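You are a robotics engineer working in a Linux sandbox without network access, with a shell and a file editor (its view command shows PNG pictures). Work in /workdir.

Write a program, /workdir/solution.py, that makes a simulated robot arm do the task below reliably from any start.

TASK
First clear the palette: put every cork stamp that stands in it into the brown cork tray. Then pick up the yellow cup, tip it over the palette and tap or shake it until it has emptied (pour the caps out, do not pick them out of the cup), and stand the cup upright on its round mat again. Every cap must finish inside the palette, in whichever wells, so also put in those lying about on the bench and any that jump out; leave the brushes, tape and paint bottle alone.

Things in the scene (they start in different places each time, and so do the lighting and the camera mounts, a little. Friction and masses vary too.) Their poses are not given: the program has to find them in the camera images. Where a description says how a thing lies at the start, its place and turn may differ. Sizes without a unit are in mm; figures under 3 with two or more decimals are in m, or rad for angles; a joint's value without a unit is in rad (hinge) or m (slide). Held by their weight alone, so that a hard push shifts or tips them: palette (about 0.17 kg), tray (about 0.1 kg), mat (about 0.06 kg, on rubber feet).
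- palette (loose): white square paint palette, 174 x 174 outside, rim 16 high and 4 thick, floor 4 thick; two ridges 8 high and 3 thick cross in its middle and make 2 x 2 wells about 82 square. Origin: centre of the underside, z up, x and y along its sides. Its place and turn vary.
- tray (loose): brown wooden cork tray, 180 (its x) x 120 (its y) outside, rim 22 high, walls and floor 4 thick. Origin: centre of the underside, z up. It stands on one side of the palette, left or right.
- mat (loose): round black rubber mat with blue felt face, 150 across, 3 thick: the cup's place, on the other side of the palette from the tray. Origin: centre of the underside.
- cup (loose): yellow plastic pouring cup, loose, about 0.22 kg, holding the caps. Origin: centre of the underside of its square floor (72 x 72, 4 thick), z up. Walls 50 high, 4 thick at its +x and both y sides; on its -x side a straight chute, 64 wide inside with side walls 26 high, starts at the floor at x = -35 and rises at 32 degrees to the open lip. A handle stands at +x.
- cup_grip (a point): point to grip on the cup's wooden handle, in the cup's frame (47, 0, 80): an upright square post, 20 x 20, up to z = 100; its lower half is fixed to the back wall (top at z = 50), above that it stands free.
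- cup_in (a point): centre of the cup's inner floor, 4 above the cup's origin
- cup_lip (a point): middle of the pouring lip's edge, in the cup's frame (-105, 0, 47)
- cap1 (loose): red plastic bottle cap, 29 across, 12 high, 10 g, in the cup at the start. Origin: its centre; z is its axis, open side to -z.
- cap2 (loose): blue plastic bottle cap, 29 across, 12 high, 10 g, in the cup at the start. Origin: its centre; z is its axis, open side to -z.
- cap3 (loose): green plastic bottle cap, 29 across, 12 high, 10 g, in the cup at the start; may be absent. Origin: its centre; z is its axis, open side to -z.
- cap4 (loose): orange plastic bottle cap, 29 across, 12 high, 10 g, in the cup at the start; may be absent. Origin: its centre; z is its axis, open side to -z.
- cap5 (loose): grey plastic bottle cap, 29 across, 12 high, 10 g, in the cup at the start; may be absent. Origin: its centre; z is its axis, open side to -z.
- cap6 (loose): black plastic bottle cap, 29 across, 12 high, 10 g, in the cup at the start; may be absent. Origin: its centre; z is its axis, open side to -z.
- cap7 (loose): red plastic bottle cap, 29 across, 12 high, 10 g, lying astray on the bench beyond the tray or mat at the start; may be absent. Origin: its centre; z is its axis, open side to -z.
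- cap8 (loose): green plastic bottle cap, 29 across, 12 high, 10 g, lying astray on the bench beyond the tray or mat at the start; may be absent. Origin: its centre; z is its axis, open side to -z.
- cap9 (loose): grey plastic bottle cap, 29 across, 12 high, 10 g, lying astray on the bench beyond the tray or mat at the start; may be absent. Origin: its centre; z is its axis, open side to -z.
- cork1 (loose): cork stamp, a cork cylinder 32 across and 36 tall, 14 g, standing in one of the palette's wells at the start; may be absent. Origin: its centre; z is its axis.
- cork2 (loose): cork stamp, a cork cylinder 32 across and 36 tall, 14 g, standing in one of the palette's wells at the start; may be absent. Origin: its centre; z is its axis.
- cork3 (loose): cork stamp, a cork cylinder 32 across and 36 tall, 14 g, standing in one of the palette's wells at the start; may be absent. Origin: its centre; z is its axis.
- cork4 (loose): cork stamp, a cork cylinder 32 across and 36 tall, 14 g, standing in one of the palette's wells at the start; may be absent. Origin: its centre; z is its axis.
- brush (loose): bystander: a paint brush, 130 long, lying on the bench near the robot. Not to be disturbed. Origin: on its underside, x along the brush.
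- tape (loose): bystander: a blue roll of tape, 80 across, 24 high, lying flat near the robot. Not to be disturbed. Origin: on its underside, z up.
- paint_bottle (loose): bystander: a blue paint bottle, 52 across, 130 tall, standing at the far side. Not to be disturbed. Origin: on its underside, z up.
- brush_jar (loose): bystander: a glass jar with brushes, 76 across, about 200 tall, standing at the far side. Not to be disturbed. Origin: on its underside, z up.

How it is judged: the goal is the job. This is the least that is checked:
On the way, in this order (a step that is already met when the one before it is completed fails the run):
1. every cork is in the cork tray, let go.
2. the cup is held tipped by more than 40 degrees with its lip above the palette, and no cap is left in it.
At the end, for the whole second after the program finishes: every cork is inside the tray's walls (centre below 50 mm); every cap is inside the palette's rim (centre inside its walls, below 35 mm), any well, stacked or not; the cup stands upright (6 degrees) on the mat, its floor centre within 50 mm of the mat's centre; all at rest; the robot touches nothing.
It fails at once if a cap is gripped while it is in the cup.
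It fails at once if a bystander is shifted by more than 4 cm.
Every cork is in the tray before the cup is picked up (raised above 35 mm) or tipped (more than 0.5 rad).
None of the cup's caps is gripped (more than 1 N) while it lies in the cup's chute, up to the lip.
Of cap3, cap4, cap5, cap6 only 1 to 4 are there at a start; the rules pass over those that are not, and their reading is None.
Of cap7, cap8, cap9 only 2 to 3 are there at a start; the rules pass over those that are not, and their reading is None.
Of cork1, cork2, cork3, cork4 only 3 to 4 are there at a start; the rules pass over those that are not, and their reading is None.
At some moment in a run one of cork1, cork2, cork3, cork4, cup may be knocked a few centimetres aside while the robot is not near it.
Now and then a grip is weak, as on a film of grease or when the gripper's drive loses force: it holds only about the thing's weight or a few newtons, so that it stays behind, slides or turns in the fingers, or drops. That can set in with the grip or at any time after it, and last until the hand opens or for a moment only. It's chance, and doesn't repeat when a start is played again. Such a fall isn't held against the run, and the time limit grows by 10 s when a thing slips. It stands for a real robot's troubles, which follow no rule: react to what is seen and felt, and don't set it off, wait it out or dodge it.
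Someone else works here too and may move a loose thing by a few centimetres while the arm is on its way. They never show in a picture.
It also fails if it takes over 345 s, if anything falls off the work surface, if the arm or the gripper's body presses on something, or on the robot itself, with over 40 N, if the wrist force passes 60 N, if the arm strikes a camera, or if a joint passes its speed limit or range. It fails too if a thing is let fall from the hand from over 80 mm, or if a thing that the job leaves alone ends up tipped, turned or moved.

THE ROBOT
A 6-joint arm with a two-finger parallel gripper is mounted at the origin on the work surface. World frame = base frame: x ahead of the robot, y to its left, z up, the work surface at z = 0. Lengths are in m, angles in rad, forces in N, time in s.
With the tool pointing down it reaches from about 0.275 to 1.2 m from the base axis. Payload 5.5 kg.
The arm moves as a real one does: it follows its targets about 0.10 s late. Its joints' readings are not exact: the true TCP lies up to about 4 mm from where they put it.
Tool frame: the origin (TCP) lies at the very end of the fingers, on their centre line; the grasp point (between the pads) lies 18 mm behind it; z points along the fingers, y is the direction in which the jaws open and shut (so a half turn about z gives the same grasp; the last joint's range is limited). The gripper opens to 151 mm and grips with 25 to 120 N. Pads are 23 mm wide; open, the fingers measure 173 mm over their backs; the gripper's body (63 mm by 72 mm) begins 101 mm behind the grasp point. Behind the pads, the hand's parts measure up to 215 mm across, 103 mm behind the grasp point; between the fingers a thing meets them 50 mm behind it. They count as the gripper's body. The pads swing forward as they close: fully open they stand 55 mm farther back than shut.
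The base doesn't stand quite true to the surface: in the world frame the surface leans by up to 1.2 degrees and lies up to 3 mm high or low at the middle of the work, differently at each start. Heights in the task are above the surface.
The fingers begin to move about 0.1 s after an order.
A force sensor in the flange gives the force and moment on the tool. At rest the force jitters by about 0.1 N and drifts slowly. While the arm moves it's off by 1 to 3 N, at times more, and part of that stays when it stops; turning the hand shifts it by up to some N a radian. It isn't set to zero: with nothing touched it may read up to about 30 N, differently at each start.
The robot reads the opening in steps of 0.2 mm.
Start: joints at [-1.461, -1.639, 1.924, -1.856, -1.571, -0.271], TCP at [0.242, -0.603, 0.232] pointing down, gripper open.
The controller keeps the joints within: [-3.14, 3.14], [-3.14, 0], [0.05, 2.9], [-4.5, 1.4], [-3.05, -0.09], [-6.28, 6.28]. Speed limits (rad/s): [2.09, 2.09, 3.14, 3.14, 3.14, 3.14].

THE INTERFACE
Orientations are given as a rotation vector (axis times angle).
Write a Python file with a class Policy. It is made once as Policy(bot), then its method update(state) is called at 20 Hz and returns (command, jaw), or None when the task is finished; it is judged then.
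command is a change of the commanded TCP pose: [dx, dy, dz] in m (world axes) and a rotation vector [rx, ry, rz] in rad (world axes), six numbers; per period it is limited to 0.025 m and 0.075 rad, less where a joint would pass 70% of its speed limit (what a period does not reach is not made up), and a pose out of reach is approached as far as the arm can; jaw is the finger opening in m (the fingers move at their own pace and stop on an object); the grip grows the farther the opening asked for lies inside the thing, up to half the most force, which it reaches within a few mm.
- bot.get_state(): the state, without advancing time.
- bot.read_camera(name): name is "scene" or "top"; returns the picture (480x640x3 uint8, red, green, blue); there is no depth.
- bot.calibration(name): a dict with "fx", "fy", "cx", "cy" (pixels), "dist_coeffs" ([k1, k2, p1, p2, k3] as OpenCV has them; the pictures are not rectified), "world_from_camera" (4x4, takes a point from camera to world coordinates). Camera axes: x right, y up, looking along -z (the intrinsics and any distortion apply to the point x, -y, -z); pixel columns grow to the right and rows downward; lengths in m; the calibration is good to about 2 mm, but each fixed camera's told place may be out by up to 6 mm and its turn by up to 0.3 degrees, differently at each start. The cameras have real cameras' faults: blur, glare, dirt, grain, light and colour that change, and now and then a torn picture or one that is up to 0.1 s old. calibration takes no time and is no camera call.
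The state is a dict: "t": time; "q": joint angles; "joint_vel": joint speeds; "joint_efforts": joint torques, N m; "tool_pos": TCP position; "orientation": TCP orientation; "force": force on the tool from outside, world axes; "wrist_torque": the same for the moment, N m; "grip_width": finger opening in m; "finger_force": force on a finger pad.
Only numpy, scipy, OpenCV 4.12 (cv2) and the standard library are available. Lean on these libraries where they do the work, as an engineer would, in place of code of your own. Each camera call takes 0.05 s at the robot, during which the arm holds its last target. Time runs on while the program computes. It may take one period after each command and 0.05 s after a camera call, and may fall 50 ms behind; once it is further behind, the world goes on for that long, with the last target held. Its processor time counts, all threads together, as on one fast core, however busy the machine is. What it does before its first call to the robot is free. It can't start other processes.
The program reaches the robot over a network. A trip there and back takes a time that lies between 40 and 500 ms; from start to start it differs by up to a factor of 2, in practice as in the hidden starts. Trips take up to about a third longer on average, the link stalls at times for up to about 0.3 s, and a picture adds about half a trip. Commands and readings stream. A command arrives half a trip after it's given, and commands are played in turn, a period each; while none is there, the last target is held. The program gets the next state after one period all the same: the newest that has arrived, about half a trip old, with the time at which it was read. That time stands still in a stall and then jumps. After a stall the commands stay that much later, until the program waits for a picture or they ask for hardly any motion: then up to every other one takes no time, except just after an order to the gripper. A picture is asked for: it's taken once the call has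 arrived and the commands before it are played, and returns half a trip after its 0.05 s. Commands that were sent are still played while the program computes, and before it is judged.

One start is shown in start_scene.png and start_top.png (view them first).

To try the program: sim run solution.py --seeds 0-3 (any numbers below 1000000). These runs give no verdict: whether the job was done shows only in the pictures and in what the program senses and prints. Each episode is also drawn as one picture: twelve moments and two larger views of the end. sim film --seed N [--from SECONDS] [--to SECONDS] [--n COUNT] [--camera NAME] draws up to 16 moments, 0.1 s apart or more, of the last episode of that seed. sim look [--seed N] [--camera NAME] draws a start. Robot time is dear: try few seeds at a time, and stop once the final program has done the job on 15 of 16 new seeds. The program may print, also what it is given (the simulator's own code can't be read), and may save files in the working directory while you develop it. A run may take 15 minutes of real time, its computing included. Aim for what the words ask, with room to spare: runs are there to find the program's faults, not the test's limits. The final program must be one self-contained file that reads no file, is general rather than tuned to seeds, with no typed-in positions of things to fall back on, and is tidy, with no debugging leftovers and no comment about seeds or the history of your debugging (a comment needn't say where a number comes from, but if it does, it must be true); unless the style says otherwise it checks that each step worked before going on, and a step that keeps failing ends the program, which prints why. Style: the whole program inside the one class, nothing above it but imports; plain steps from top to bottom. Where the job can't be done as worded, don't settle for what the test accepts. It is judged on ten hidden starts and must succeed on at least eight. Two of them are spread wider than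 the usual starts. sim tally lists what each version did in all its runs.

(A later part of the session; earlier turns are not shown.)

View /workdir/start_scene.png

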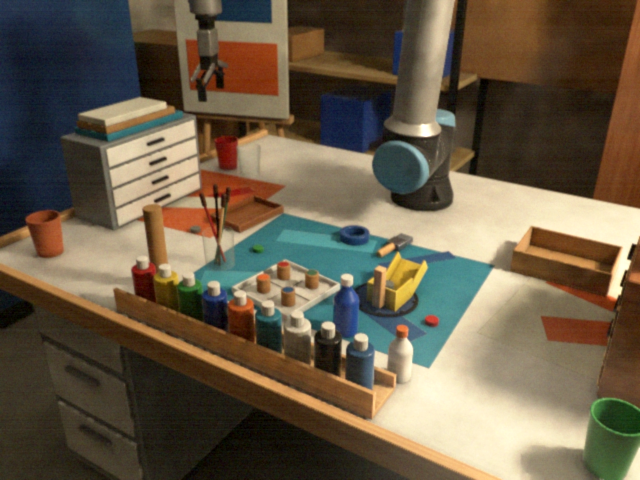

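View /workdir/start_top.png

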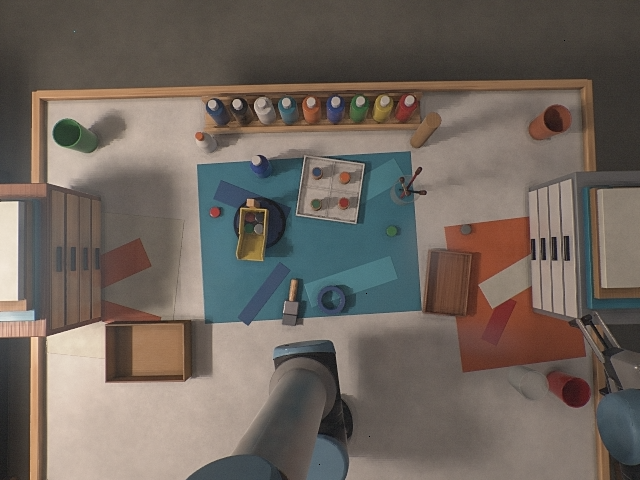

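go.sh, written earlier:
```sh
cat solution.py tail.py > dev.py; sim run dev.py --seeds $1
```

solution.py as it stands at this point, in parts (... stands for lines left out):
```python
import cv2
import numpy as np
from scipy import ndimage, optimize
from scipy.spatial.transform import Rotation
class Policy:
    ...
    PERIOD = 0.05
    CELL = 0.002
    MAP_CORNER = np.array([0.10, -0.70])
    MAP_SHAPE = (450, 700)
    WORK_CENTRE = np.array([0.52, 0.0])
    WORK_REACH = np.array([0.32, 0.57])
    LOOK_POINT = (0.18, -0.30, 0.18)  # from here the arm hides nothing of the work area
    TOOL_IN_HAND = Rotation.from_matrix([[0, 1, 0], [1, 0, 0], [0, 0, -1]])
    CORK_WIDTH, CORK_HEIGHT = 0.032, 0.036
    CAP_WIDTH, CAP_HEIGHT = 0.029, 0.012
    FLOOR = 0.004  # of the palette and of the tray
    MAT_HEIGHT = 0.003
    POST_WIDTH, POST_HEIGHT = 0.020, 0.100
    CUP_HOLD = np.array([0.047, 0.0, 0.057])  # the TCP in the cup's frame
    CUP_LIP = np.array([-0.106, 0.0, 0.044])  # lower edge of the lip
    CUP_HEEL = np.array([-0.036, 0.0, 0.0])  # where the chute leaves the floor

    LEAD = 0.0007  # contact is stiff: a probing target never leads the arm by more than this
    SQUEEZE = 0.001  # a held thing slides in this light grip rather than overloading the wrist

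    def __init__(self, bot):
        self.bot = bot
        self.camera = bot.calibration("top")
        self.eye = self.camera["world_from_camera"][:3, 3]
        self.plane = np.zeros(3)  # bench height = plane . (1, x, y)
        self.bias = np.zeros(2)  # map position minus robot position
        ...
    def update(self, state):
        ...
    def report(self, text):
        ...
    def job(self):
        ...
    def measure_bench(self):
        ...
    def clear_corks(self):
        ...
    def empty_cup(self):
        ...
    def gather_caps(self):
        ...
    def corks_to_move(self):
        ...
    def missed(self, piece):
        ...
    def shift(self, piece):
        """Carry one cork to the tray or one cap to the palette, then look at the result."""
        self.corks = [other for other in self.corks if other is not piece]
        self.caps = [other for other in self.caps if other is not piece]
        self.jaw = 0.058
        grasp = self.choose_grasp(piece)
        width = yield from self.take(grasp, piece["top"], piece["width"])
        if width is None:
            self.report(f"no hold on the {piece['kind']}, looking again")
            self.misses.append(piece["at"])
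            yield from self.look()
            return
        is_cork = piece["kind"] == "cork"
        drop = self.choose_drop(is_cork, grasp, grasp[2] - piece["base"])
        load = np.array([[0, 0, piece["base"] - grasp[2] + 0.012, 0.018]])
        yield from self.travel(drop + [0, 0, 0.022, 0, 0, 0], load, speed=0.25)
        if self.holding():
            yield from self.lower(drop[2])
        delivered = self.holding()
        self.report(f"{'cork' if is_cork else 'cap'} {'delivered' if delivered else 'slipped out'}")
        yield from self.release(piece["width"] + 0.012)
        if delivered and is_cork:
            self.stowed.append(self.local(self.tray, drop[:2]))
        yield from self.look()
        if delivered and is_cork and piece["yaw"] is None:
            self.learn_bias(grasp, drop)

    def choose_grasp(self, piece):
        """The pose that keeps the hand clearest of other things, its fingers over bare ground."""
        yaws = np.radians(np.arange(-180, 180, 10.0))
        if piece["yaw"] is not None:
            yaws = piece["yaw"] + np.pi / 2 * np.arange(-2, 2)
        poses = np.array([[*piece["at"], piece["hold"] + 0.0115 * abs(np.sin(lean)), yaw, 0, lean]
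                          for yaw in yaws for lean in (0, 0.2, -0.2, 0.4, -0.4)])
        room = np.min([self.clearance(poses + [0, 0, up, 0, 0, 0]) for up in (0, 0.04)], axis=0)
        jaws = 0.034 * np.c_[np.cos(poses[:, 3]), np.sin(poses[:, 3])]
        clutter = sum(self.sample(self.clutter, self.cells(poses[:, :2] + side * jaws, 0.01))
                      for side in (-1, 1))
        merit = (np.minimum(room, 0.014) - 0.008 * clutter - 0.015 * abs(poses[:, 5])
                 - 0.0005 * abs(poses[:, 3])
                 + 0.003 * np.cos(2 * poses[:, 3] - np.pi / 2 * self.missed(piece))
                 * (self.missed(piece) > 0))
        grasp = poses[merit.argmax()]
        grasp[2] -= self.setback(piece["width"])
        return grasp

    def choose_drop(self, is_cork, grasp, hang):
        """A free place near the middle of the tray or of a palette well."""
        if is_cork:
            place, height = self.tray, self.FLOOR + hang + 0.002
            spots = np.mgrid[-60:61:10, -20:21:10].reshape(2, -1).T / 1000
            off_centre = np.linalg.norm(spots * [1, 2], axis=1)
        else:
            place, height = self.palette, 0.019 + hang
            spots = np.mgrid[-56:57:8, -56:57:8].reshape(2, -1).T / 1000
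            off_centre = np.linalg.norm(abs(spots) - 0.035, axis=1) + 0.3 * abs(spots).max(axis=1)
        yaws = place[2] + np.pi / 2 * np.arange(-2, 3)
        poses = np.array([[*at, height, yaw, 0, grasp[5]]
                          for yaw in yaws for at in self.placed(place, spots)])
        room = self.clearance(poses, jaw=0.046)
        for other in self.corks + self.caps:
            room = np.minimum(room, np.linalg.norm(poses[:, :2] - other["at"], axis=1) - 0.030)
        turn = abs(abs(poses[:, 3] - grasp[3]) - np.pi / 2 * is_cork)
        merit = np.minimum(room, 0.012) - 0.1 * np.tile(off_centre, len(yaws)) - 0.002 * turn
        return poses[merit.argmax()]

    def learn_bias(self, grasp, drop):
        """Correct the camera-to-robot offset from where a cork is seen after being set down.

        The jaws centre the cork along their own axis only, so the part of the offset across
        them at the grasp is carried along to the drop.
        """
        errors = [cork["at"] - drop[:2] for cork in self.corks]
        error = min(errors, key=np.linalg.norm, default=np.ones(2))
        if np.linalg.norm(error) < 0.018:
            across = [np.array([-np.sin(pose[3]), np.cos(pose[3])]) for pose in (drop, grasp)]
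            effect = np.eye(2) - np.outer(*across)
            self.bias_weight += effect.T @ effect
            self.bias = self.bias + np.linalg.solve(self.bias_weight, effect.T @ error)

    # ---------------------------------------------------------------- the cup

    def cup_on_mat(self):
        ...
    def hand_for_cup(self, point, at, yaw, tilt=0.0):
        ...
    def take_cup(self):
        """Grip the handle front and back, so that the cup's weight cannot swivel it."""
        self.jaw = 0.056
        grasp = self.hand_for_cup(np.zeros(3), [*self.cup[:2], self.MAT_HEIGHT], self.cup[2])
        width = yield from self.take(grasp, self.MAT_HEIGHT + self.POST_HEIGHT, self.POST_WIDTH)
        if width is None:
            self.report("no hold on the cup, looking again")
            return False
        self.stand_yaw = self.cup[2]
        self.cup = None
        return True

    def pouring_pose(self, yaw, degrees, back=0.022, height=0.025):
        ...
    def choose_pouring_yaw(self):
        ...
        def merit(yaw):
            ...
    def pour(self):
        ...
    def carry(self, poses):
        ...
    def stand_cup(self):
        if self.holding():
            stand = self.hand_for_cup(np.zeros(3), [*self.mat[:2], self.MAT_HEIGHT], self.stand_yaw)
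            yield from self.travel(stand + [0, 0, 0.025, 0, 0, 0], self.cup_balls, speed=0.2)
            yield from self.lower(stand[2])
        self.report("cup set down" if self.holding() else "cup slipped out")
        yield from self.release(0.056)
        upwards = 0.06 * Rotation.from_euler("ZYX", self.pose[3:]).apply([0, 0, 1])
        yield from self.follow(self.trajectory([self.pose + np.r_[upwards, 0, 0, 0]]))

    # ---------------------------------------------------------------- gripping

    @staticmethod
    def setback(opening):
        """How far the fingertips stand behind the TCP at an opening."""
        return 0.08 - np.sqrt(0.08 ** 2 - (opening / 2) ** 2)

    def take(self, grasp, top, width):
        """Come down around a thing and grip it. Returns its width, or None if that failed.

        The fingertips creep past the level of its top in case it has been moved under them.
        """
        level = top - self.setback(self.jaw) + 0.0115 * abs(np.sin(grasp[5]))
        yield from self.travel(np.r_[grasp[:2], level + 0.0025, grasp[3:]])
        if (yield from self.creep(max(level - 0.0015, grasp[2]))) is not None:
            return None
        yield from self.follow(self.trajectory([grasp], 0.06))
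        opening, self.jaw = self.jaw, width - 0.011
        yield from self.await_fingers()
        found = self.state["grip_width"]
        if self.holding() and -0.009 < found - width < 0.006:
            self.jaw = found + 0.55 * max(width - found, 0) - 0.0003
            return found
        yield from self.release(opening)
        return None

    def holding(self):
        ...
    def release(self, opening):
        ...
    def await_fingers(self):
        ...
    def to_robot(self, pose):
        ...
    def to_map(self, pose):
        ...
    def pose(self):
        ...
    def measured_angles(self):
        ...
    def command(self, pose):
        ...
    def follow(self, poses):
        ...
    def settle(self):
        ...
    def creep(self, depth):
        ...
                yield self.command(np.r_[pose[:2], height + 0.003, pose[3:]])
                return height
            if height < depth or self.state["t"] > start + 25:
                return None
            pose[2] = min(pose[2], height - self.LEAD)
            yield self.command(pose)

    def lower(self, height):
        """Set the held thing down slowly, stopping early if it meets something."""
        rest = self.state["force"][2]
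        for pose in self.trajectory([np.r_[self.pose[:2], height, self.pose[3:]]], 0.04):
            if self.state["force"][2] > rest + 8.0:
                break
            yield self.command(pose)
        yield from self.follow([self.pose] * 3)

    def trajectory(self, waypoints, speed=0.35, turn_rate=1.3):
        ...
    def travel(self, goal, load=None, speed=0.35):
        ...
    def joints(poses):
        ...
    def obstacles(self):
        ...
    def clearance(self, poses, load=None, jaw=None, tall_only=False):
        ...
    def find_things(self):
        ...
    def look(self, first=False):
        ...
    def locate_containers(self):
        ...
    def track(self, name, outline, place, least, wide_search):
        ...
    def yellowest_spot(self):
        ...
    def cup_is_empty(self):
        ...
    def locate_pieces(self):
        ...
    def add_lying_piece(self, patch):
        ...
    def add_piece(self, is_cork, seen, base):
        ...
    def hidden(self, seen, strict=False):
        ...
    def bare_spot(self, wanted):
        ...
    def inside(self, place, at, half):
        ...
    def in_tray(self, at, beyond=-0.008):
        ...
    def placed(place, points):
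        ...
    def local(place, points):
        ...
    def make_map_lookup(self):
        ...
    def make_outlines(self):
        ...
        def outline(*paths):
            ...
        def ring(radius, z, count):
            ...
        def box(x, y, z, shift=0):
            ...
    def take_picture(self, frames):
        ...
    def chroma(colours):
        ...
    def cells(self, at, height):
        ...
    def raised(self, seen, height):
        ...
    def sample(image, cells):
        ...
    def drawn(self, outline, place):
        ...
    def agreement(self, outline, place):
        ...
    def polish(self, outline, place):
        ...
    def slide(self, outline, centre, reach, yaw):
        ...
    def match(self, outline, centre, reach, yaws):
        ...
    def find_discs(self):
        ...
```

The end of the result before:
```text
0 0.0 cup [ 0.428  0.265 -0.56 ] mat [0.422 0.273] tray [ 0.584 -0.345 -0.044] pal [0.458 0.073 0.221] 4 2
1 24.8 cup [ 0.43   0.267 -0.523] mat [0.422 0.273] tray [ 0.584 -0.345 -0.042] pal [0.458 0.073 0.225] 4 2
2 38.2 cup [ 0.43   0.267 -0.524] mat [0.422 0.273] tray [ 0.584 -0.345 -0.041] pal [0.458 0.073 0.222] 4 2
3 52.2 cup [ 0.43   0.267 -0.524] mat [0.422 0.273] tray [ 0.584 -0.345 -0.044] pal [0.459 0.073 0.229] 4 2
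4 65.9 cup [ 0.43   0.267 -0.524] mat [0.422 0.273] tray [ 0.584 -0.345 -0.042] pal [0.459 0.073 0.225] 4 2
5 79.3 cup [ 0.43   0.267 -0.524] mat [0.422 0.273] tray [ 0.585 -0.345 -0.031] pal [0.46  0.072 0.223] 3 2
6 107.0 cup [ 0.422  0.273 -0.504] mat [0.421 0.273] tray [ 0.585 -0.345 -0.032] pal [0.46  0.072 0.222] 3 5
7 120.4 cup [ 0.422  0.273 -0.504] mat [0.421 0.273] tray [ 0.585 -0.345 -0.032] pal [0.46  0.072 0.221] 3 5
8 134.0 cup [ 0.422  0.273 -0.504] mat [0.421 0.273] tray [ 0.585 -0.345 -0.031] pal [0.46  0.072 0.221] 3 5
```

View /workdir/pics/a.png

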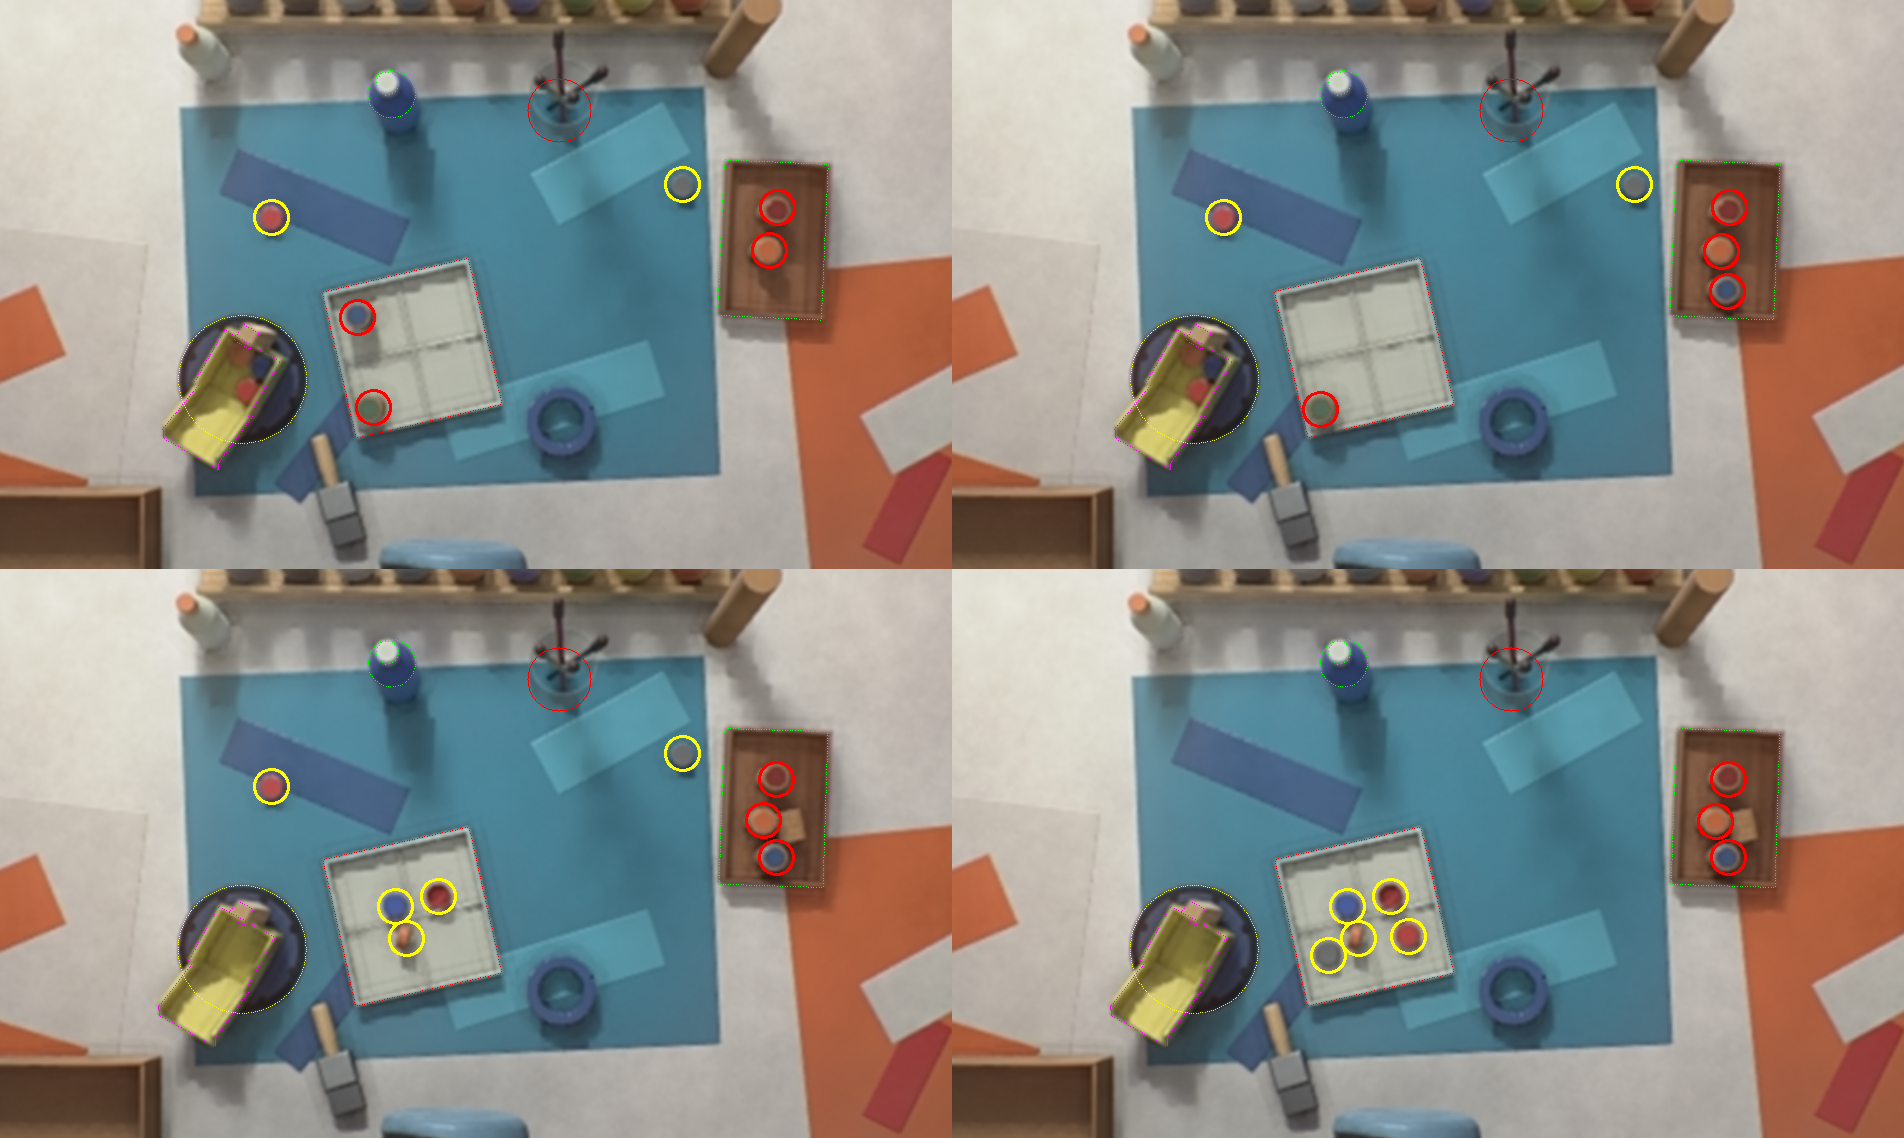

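```bash
cd /workdir; python3 - <<'E'
s=open('solution.py').read()
def R(a,b):
    global s
    assert s.count(a)==1,a
    s=s.replace(a,b)
R('is_cork = piece["kind"] == "cork"','is_cork = width > (self.CORK_WIDTH + self.CAP_WIDTH) / 2 - 0.0005')
R('self.release(piece["width"] + 0.012)','self.release(width + 0.013)')
R("""    SQUEEZE = 0.001  # a held thing slides in this light grip rather than overloading the wrist
""","""    LIGHT_GRIP = 12.0  # N; a thing being set down slides in this grip rather than load the wrist
    PIECE_GIVE, POST_GIVE = 7e-5, 3e-5  # m/N; how much the opening shrinks with the grip's force
""")
R('self.take(grasp, piece["top"], piece["width"])','self.take(grasp, piece["top"], piece["width"], self.PIECE_GIVE)')
R("""        width = yield from self.take(grasp, self.MAT_HEIGHT + self.POST_HEIGHT, self.POST_WIDTH)
        if width is None:""","""        top = self.MAT_HEIGHT + self.POST_HEIGHT
        if (yield from self.take(grasp, top, self.POST_WIDTH, self.POST_GIVE)) is None:""")
R("def take(self, grasp, top, width):","def take(self, grasp, top, width, give):")
R("""        found = self.state["grip_width"]
        if self.holding() and -0.009 < found - width < 0.006:
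            self.jaw = found + 0.55 * max(width - found, 0) - 0.0003
""","""        force = self.state["finger_force"]
        found = self.state["grip_width"] + give * force
        if force > 20 and abs(found - width) < 0.006:
""")
R("self.lower(drop[2])","self.lower(drop[2], self.PIECE_GIVE)")
R("self.lower(stand[2])","self.lower(stand[2], self.POST_GIVE)")
R('''    def lower(self, height):
        """Set the held thing down slowly, stopping early if it meets something."""
''','''    def lower(self, height, give):
        """Set the held thing down slowly in a light grip, stopping if it meets something."""
        excess = self.state["finger_force"] - self.LIGHT_GRIP
        if excess > 0:
            self.jaw = self.state["grip_width"] + give * excess - 0.0001
''')
a=s.index("    def choose_drop");b=s.index("    def learn_bias")
s=s[:a]+'''    def choose_drop(self, is_cork, grasp, hang):
        """A free place in the tray, where the corks go in a zigzag, or in a palette well."""
        if is_cork:
            place, height = self.tray, self.FLOOR + hang + 0.002
            spots = np.mgrid[-60:61:6, -24:25:8].reshape(2, -1).T / 1000
            best = np.array([[-54, 16], [-18, -16], [18, 16], [54, -16]]) / 1000
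        else:
            place, height = self.palette, 0.019 + hang
            spots = np.mgrid[-56:57:8, -56:57:8].reshape(2, -1).T / 1000
            best = np.array([[-40, 40], [-40, -40], [40, 40], [40, -40]]) / 1000
        off_best = np.linalg.norm(spots[:, None] - best, axis=2).min(axis=1) + 0.2 * abs(spots[:, 0])
        yaws = place[2] + np.pi / 2 * np.arange(-2, 3)
        poses = np.array([[*at, height, yaw, 0, grasp[5]]
                          for yaw in yaws for at in self.placed(place, spots)])
        room = self.clearance(poses - [0, 0, 0.012, 0, 0, 0], jaw=0.046)
        others = [other["at"] for other in self.corks + self.caps]
        for at in others + [self.placed(self.tray, spot) for spot in self.stowed]:
            room = np.minimum(room, np.linalg.norm(poses[:, :2] - at, axis=1) - 0.032)
        turn = abs(abs(poses[:, 3] - grasp[3]) - np.pi / 2 * is_cork)
        merit = (np.minimum(room, 0.006) - 0.2 * np.tile(off_best, len(yaws)) - 0.001 * turn
                 - 0.004 * self.clutter_under_fingers(poses, 0.028))
        drop = poses[merit.argmax()]
        if room[merit.argmax()] < -0.002 and not is_cork:
            drop[2] += 0.014
        return drop

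    def clutter_under_fingers(self, poses, spread):
        jaws = spread * np.c_[np.cos(poses[:, 3]), np.sin(poses[:, 3])]
        return sum(self.sample(self.clutter, self.cells(poses[:, :2] + side * jaws, 0.01))
                   for side in (-1, 1))

'''+s[b:]
R("""        jaws = 0.034 * np.c_[np.cos(poses[:, 3]), np.sin(poses[:, 3])]
        clutter = sum(self.sample(self.clutter, self.cells(poses[:, :2] + side * jaws, 0.01))
                      for side in (-1, 1))
""","""        clutter = self.clutter_under_fingers(poses, 0.034)
""")
R("np.linalg.norm(error) < 0.018","np.linalg.norm(error) < 0.026")
open('solution.py','w').write(s)
t=open('tail.py').read()
t=t[:t.index("    def take(")]+'''    def take(s,g,top,w,gv):
        r=yield from super().take(g,top,w,gv); s.report('  take at %s -> w %.1f ff %.0f'%(g.round(3),1e3*s.state['grip_width'],s.state['finger_force'])); return r
    def report(s,x):
        if 'delivered' in x or 'set down' in x: x+=' ff %.0f'%s.state['finger_force']
        super().report(x)
'''
open('tail.py','w').write(t)
E
time sh go.sh 2-5
```

```text
seed 2: ran (135.32 s, 3.99 s of it while the program computed)
  peaks (forces smoothed over 0.04 s; joint_speed as a share of its limit): {'wrist_N': 25.42, 'joint_speed': 0.58}; upsets: ['tray was moved 19 mm at 34.3 s', 'cup knocked at 46.1 s']
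  printed:
    /workdir/logs/443033.pkl
      0.1 s  look: corks 3/3 caps 2/2 cupfill 1.00 bias [0. 0.]
     25.2 s  look: corks 3/3 caps 2/2 cupfill 1.00 bias [0. 0.]
     32.6 s    take at [ 0.531 -0.046  0.022  0.349  0.    -0.2  ] -> w 27.3 ff 60
     36.3 s  cork delivered ff 14
     39.8 s  look: corks 2/3 caps 2/2 cupfill 1.00 bias [0. 0.]
     46.9 s    take at [0.544 0.038 0.019 0.524 0.    0.   ] -> w 27.7 ff 60
     50.4 s  cork delivered ff 11
     52.6 s  look: corks 1/4 caps 2/2 cupfill 1.00 bias [ 4.5 -1. ]
     59.5 s    take at [0.456 0.064 0.019 0.873 0.    0.   ] -> w 27.7 ff 60
     63.5 s  cork delivered ff 11
     66.2 s  look: corks 0/4 caps 2/2 cupfill 1.00 bias [ 6.3 -1. ]
     74.5 s    take at [ 0.525  0.46   0.06   0.84  -0.     0.   ] -> w 18.2 ff 59
     85.0 s  cup tipped and shaken
     90.1 s  cup set down ff 17
     94.6 s  look: corks 0/3 caps 2/6 cupfill 0.00 bias [ 5.5 -1.5]
    101.3 s    take at [ 0.566 -0.302  0.002  0.     0.     0.   ] -> w 23.8 ff 61
    104.4 s  cap delivered ff 18
    107.2 s  look: corks 0/4 caps 1/6 cupfill 0.00 bias [ 5.5 -1.5]
    114.1 s    take at [ 0.679 -0.109  0.004  1.396  0.    -0.2  ] -> w 23.1 ff 62
    116.0 s  cap slipped out
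    119.7 s  look: corks 0/3 caps 1/6 cupfill 0.00 bias [ 5.5 -1.5]
    126.6 s    take at [ 0.678 -0.108  0.004  1.396  0.    -0.2  ] -> w 23.1 ff 61
    129.4 s  cap delivered ff 22
    132.9 s  look: corks 0/3 caps 0/6 cupfill 0.00 bias [ 5.5 -1.5]
    132.9 s  done: 3 corks seen in the tray, 6 caps seen in the palette, cup on its mat
    plane [-0.0017  0.0073  0.0138] bias [ 0.0055 -0.0015]
seed 3: ran (132.48 s, 3.98 s of it while the program computed)
  peaks (forces smoothed over 0.04 s; joint_speed as a share of its limit): {'wrist_N': 17.25, 'joint_speed': 0.58}; upsets: ['tray was moved 25 mm at 3.9 s', 'cup knocked at 28.8 s']
  printed:
    /workdir/logs/435811.pkl
      0.1 s  look: corks 3/3 caps 2/2 cupfill 1.00 bias [0. 0.]
     31.8 s  look: corks 3/3 caps 2/2 cupfill 1.00 bias [0. 0.]
     39.8 s    take at [ 0.501 -0.128  0.019 -0.698  0.     0.   ] -> w 27.7 ff 60
     43.6 s  cork delivered ff 11
     47.5 s  look: corks 2/3 caps 2/2 cupfill 1.00 bias [0. 0.]
     55.1 s    take at [ 0.505 -0.064  0.019 -0.349  0.     0.   ] -> w 27.7 ff 60
     58.1 s  cork delivered ff 11
     60.9 s  look: corks 1/3 caps 2/2 cupfill 1.00 bias [-0.3 -6.6]
     68.8 s    take at [ 0.584 -0.058  0.019 -1.571  0.     0.   ] -> w 27.7 ff 60
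     71.7 s  cork delivered ff 11
     74.4 s  look: corks 0/3 caps 2/2 cupfill 1.00 bias [-0.  -6.9]
     83.1 s    take at [ 0.449  0.305  0.06  -0.191 -0.     0.   ] -> w 18.2 ff 59
     94.0 s  cup tipped and shaken
     99.2 s  cup set down ff 16
    103.3 s  look: corks 0/3 caps 2/6 cupfill 0.00 bias [-0.  -6.9]
    111.2 s    take at [ 0.655 -0.265  0.002 -0.175  0.     0.   ] -> w 23.8 ff 61
    113.8 s  cap delivered ff 18
    116.3 s  look: corks 0/3 caps 1/6 cupfill 0.00 bias [-0.  -6.9]
    124.0 s    take at [ 0.596 -0.355  0.002  0.     0.     0.   ] -> w 23.8 ff 61
    127.0 s  cap delivered ff 18
    129.8 s  look: corks 0/3 caps 0/6 cupfill 0.00 bias [-0.  -6.9]
    129.8 s  done: 3 corks seen in the tray, 6 caps seen in the palette, cup on its mat
    plane [-0.0124  0.0235  0.0059] bias [-0.     -0.0069]
seed 4: ran (130.5 s, 4.18 s of it while the program computed)
  peaks (forces smoothed over 0.04 s; joint_speed as a share of its limit): {'wrist_N': 18.57, 'joint_speed': 0.57}
  printed:
    /workdir/logs/451618.pkl
      0.1 s  look: corks 3/3 caps 3/3 cupfill 1.00 bias [0. 0.]
     21.3 s  look: corks 3/3 caps 3/3 cupfill 1.00 bias [0. 0.]
     29.0 s    take at [ 0.633 -0.011  0.019  1.396  0.     0.   ] -> w 27.7 ff 60
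     31.9 s  cork delivered ff 11
     34.2 s  look: corks 2/3 caps 3/3 cupfill 1.00 bias [0. 0.]
     41.6 s    take at [ 0.545 -0.011  0.019  0.175  0.     0.   ] -> w 27.7 ff 60
     44.8 s  cork delivered ff 11
     47.6 s  look: corks 1/3 caps 3/3 cupfill 1.00 bias [-4.2  1.6]
     54.9 s    take at [0.562 0.07  0.019 0.349 0.    0.   ] -> w 27.7 ff 60
     58.2 s  cork delivered ff 11
     60.9 s  look: corks 0/3 caps 3/3 cupfill 1.00 bias [-3.1 -1. ]
     69.3 s    take at [ 0.484  0.428  0.06   0.904 -0.     0.   ] -> w 18.0 ff 59
     79.8 s  cup tipped and shaken
     84.7 s  cup set down ff 16
     89.1 s  look: corks 0/3 caps 3/6 cupfill 0.00 bias [-2.6  0.6]
     97.1 s    take at [0.655 0.222 0.002 0.    0.    0.   ] -> w 23.8 ff 61
     99.4 s  cap delivered ff 17
    102.3 s  look: corks 0/3 caps 2/6 cupfill 0.00 bias [-2.6  0.6]
    109.2 s    take at [ 0.563 -0.31   0.002  0.349  0.     0.   ] -> w 23.8 ff 61
    112.4 s  cap delivered ff 18
    115.4 s  look: corks 0/3 caps 1/6 cupfill 0.00 bias [-2.6  0.6]
    122.5 s    take at [ 0.672 -0.217  0.002  0.     0.     0.   ] -> w 23.8 ff 62
    125.2 s  cap delivered ff 17
    128.0 s  look: corks 0/3 caps 0/6 cupfill 0.00 bias [-2.6  0.6]
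    128.0 s  done: 3 corks seen in the tray, 6 caps seen in the palette, cup on its mat
    plane [ 0.0095 -0.0081 -0.0036] bias [-0.0026  0.0006]
seed 5: ran (145.29 s, 4.38 s of it while the program computed)
  peaks (forces smoothed over 0.04 s; joint_speed as a share of its limit): {'wrist_N': 25.2, 'joint_speed': 0.58}; upsets: ['cup knocked at 48.5 s']
  printed:
    /workdir/logs/446376.pkl
      0.1 s  look: corks 4/4 caps 3/3 cupfill 1.00 bias [0. 0.]
     28.9 s  look: corks 4/4 caps 3/3 cupfill 1.00 bias [0. 0.]
     37.6 s    take at [ 0.692 -0.109  0.019  0.698  0.     0.   ] -> w 27.5 ff 60
     41.3 s  cork delivered ff 11
     44.4 s  look: corks 3/5 caps 3/3 cupfill 1.00 bias [0. 0.]
     52.2 s    take at [ 0.611 -0.107  0.019 -0.524  0.     0.   ] -> w 27.7 ff 60
     55.8 s  cork delivered ff 11
     59.1 s  look: corks 3/6 caps 3/3 cupfill 1.00 bias [ 0.5 -4.5]
     67.3 s    take at [ 0.699 -0.031  0.019 -0.873  0.     0.   ] -> w 27.5 ff 61
     69.3 s  cork slipped out
     72.6 s  look: corks 3/6 caps 3/3 cupfill 1.00 bias [ 1.1 -5. ]
     80.9 s    take at [ 0.693 -0.025  0.019 -0.698  0.     0.   ] -> w 27.5 ff 60
     83.9 s  cork delivered ff 11
     87.2 s  look: corks 2/5 caps 3/3 cupfill 1.00 bias [ 1.1 -5. ]
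     95.2 s    take at [ 0.607 -0.01   0.019 -1.047  0.     0.   ] -> w 27.7 ff 60
     98.5 s  cork delivered ff 11
    102.0 s  look: corks 1/4 caps 3/3 cupfill 1.00 bias [ 1.1 -5. ]
    110.3 s    take at [ 0.349 -0.308  0.011  0.001  0.    -0.2  ] -> w 57.9 ff 0
    110.3 s  no hold on the cork, looking again
    112.3 s  look: corks 1/4 caps 3/3 cupfill 1.00 bias [ 1.1 -5. ]
    120.3 s    take at [ 0.35  -0.308  0.011 -0.001  0.    -0.2  ] -> w 57.6 ff 0
    120.3 s  no hold on the cork, looking again
    122.4 s  look: corks 1/4 caps 3/3 cupfill 1.00 bias [ 1.1 -5. ]
    130.5 s    take at [ 0.349 -0.308  0.011  0.001  0.    -0.2  ] -> w 57.9 ff 0
    130.5 s  no hold on the cork, looking again
    132.5 s  look: corks 1/4 caps 3/3 cupfill 1.00 bias [ 1.1 -5. ]
    140.6 s    take at [ 0.349 -0.308  0.011  0.002  0.    -0.2  ] -> w 57.8 ff 0
    140.6 s  no hold on the cork, looking again
    142.6 s  look: corks 1/4 caps 3/3 cupfill 1.00 bias [ 1.1 -5. ]
    142.6 s  stopped: a cork will not go into the tray
    plane [0.0004 0.0032 0.017 ] bias [ 0.0011 -0.005 ]
seed 2 drawn, picture: /workdir/pics/film_25_2.png
seed 3 drawn, picture: /workdir/pics/film_25_3.png
seed 4 drawn, picture: /workdir/pics/film_25_4.png
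seed 5 drawn, picture: /workdir/pics/film_25_5.png
4 run

real	3m6.747s
user	0m0.036s
sys	0m0.006s
```

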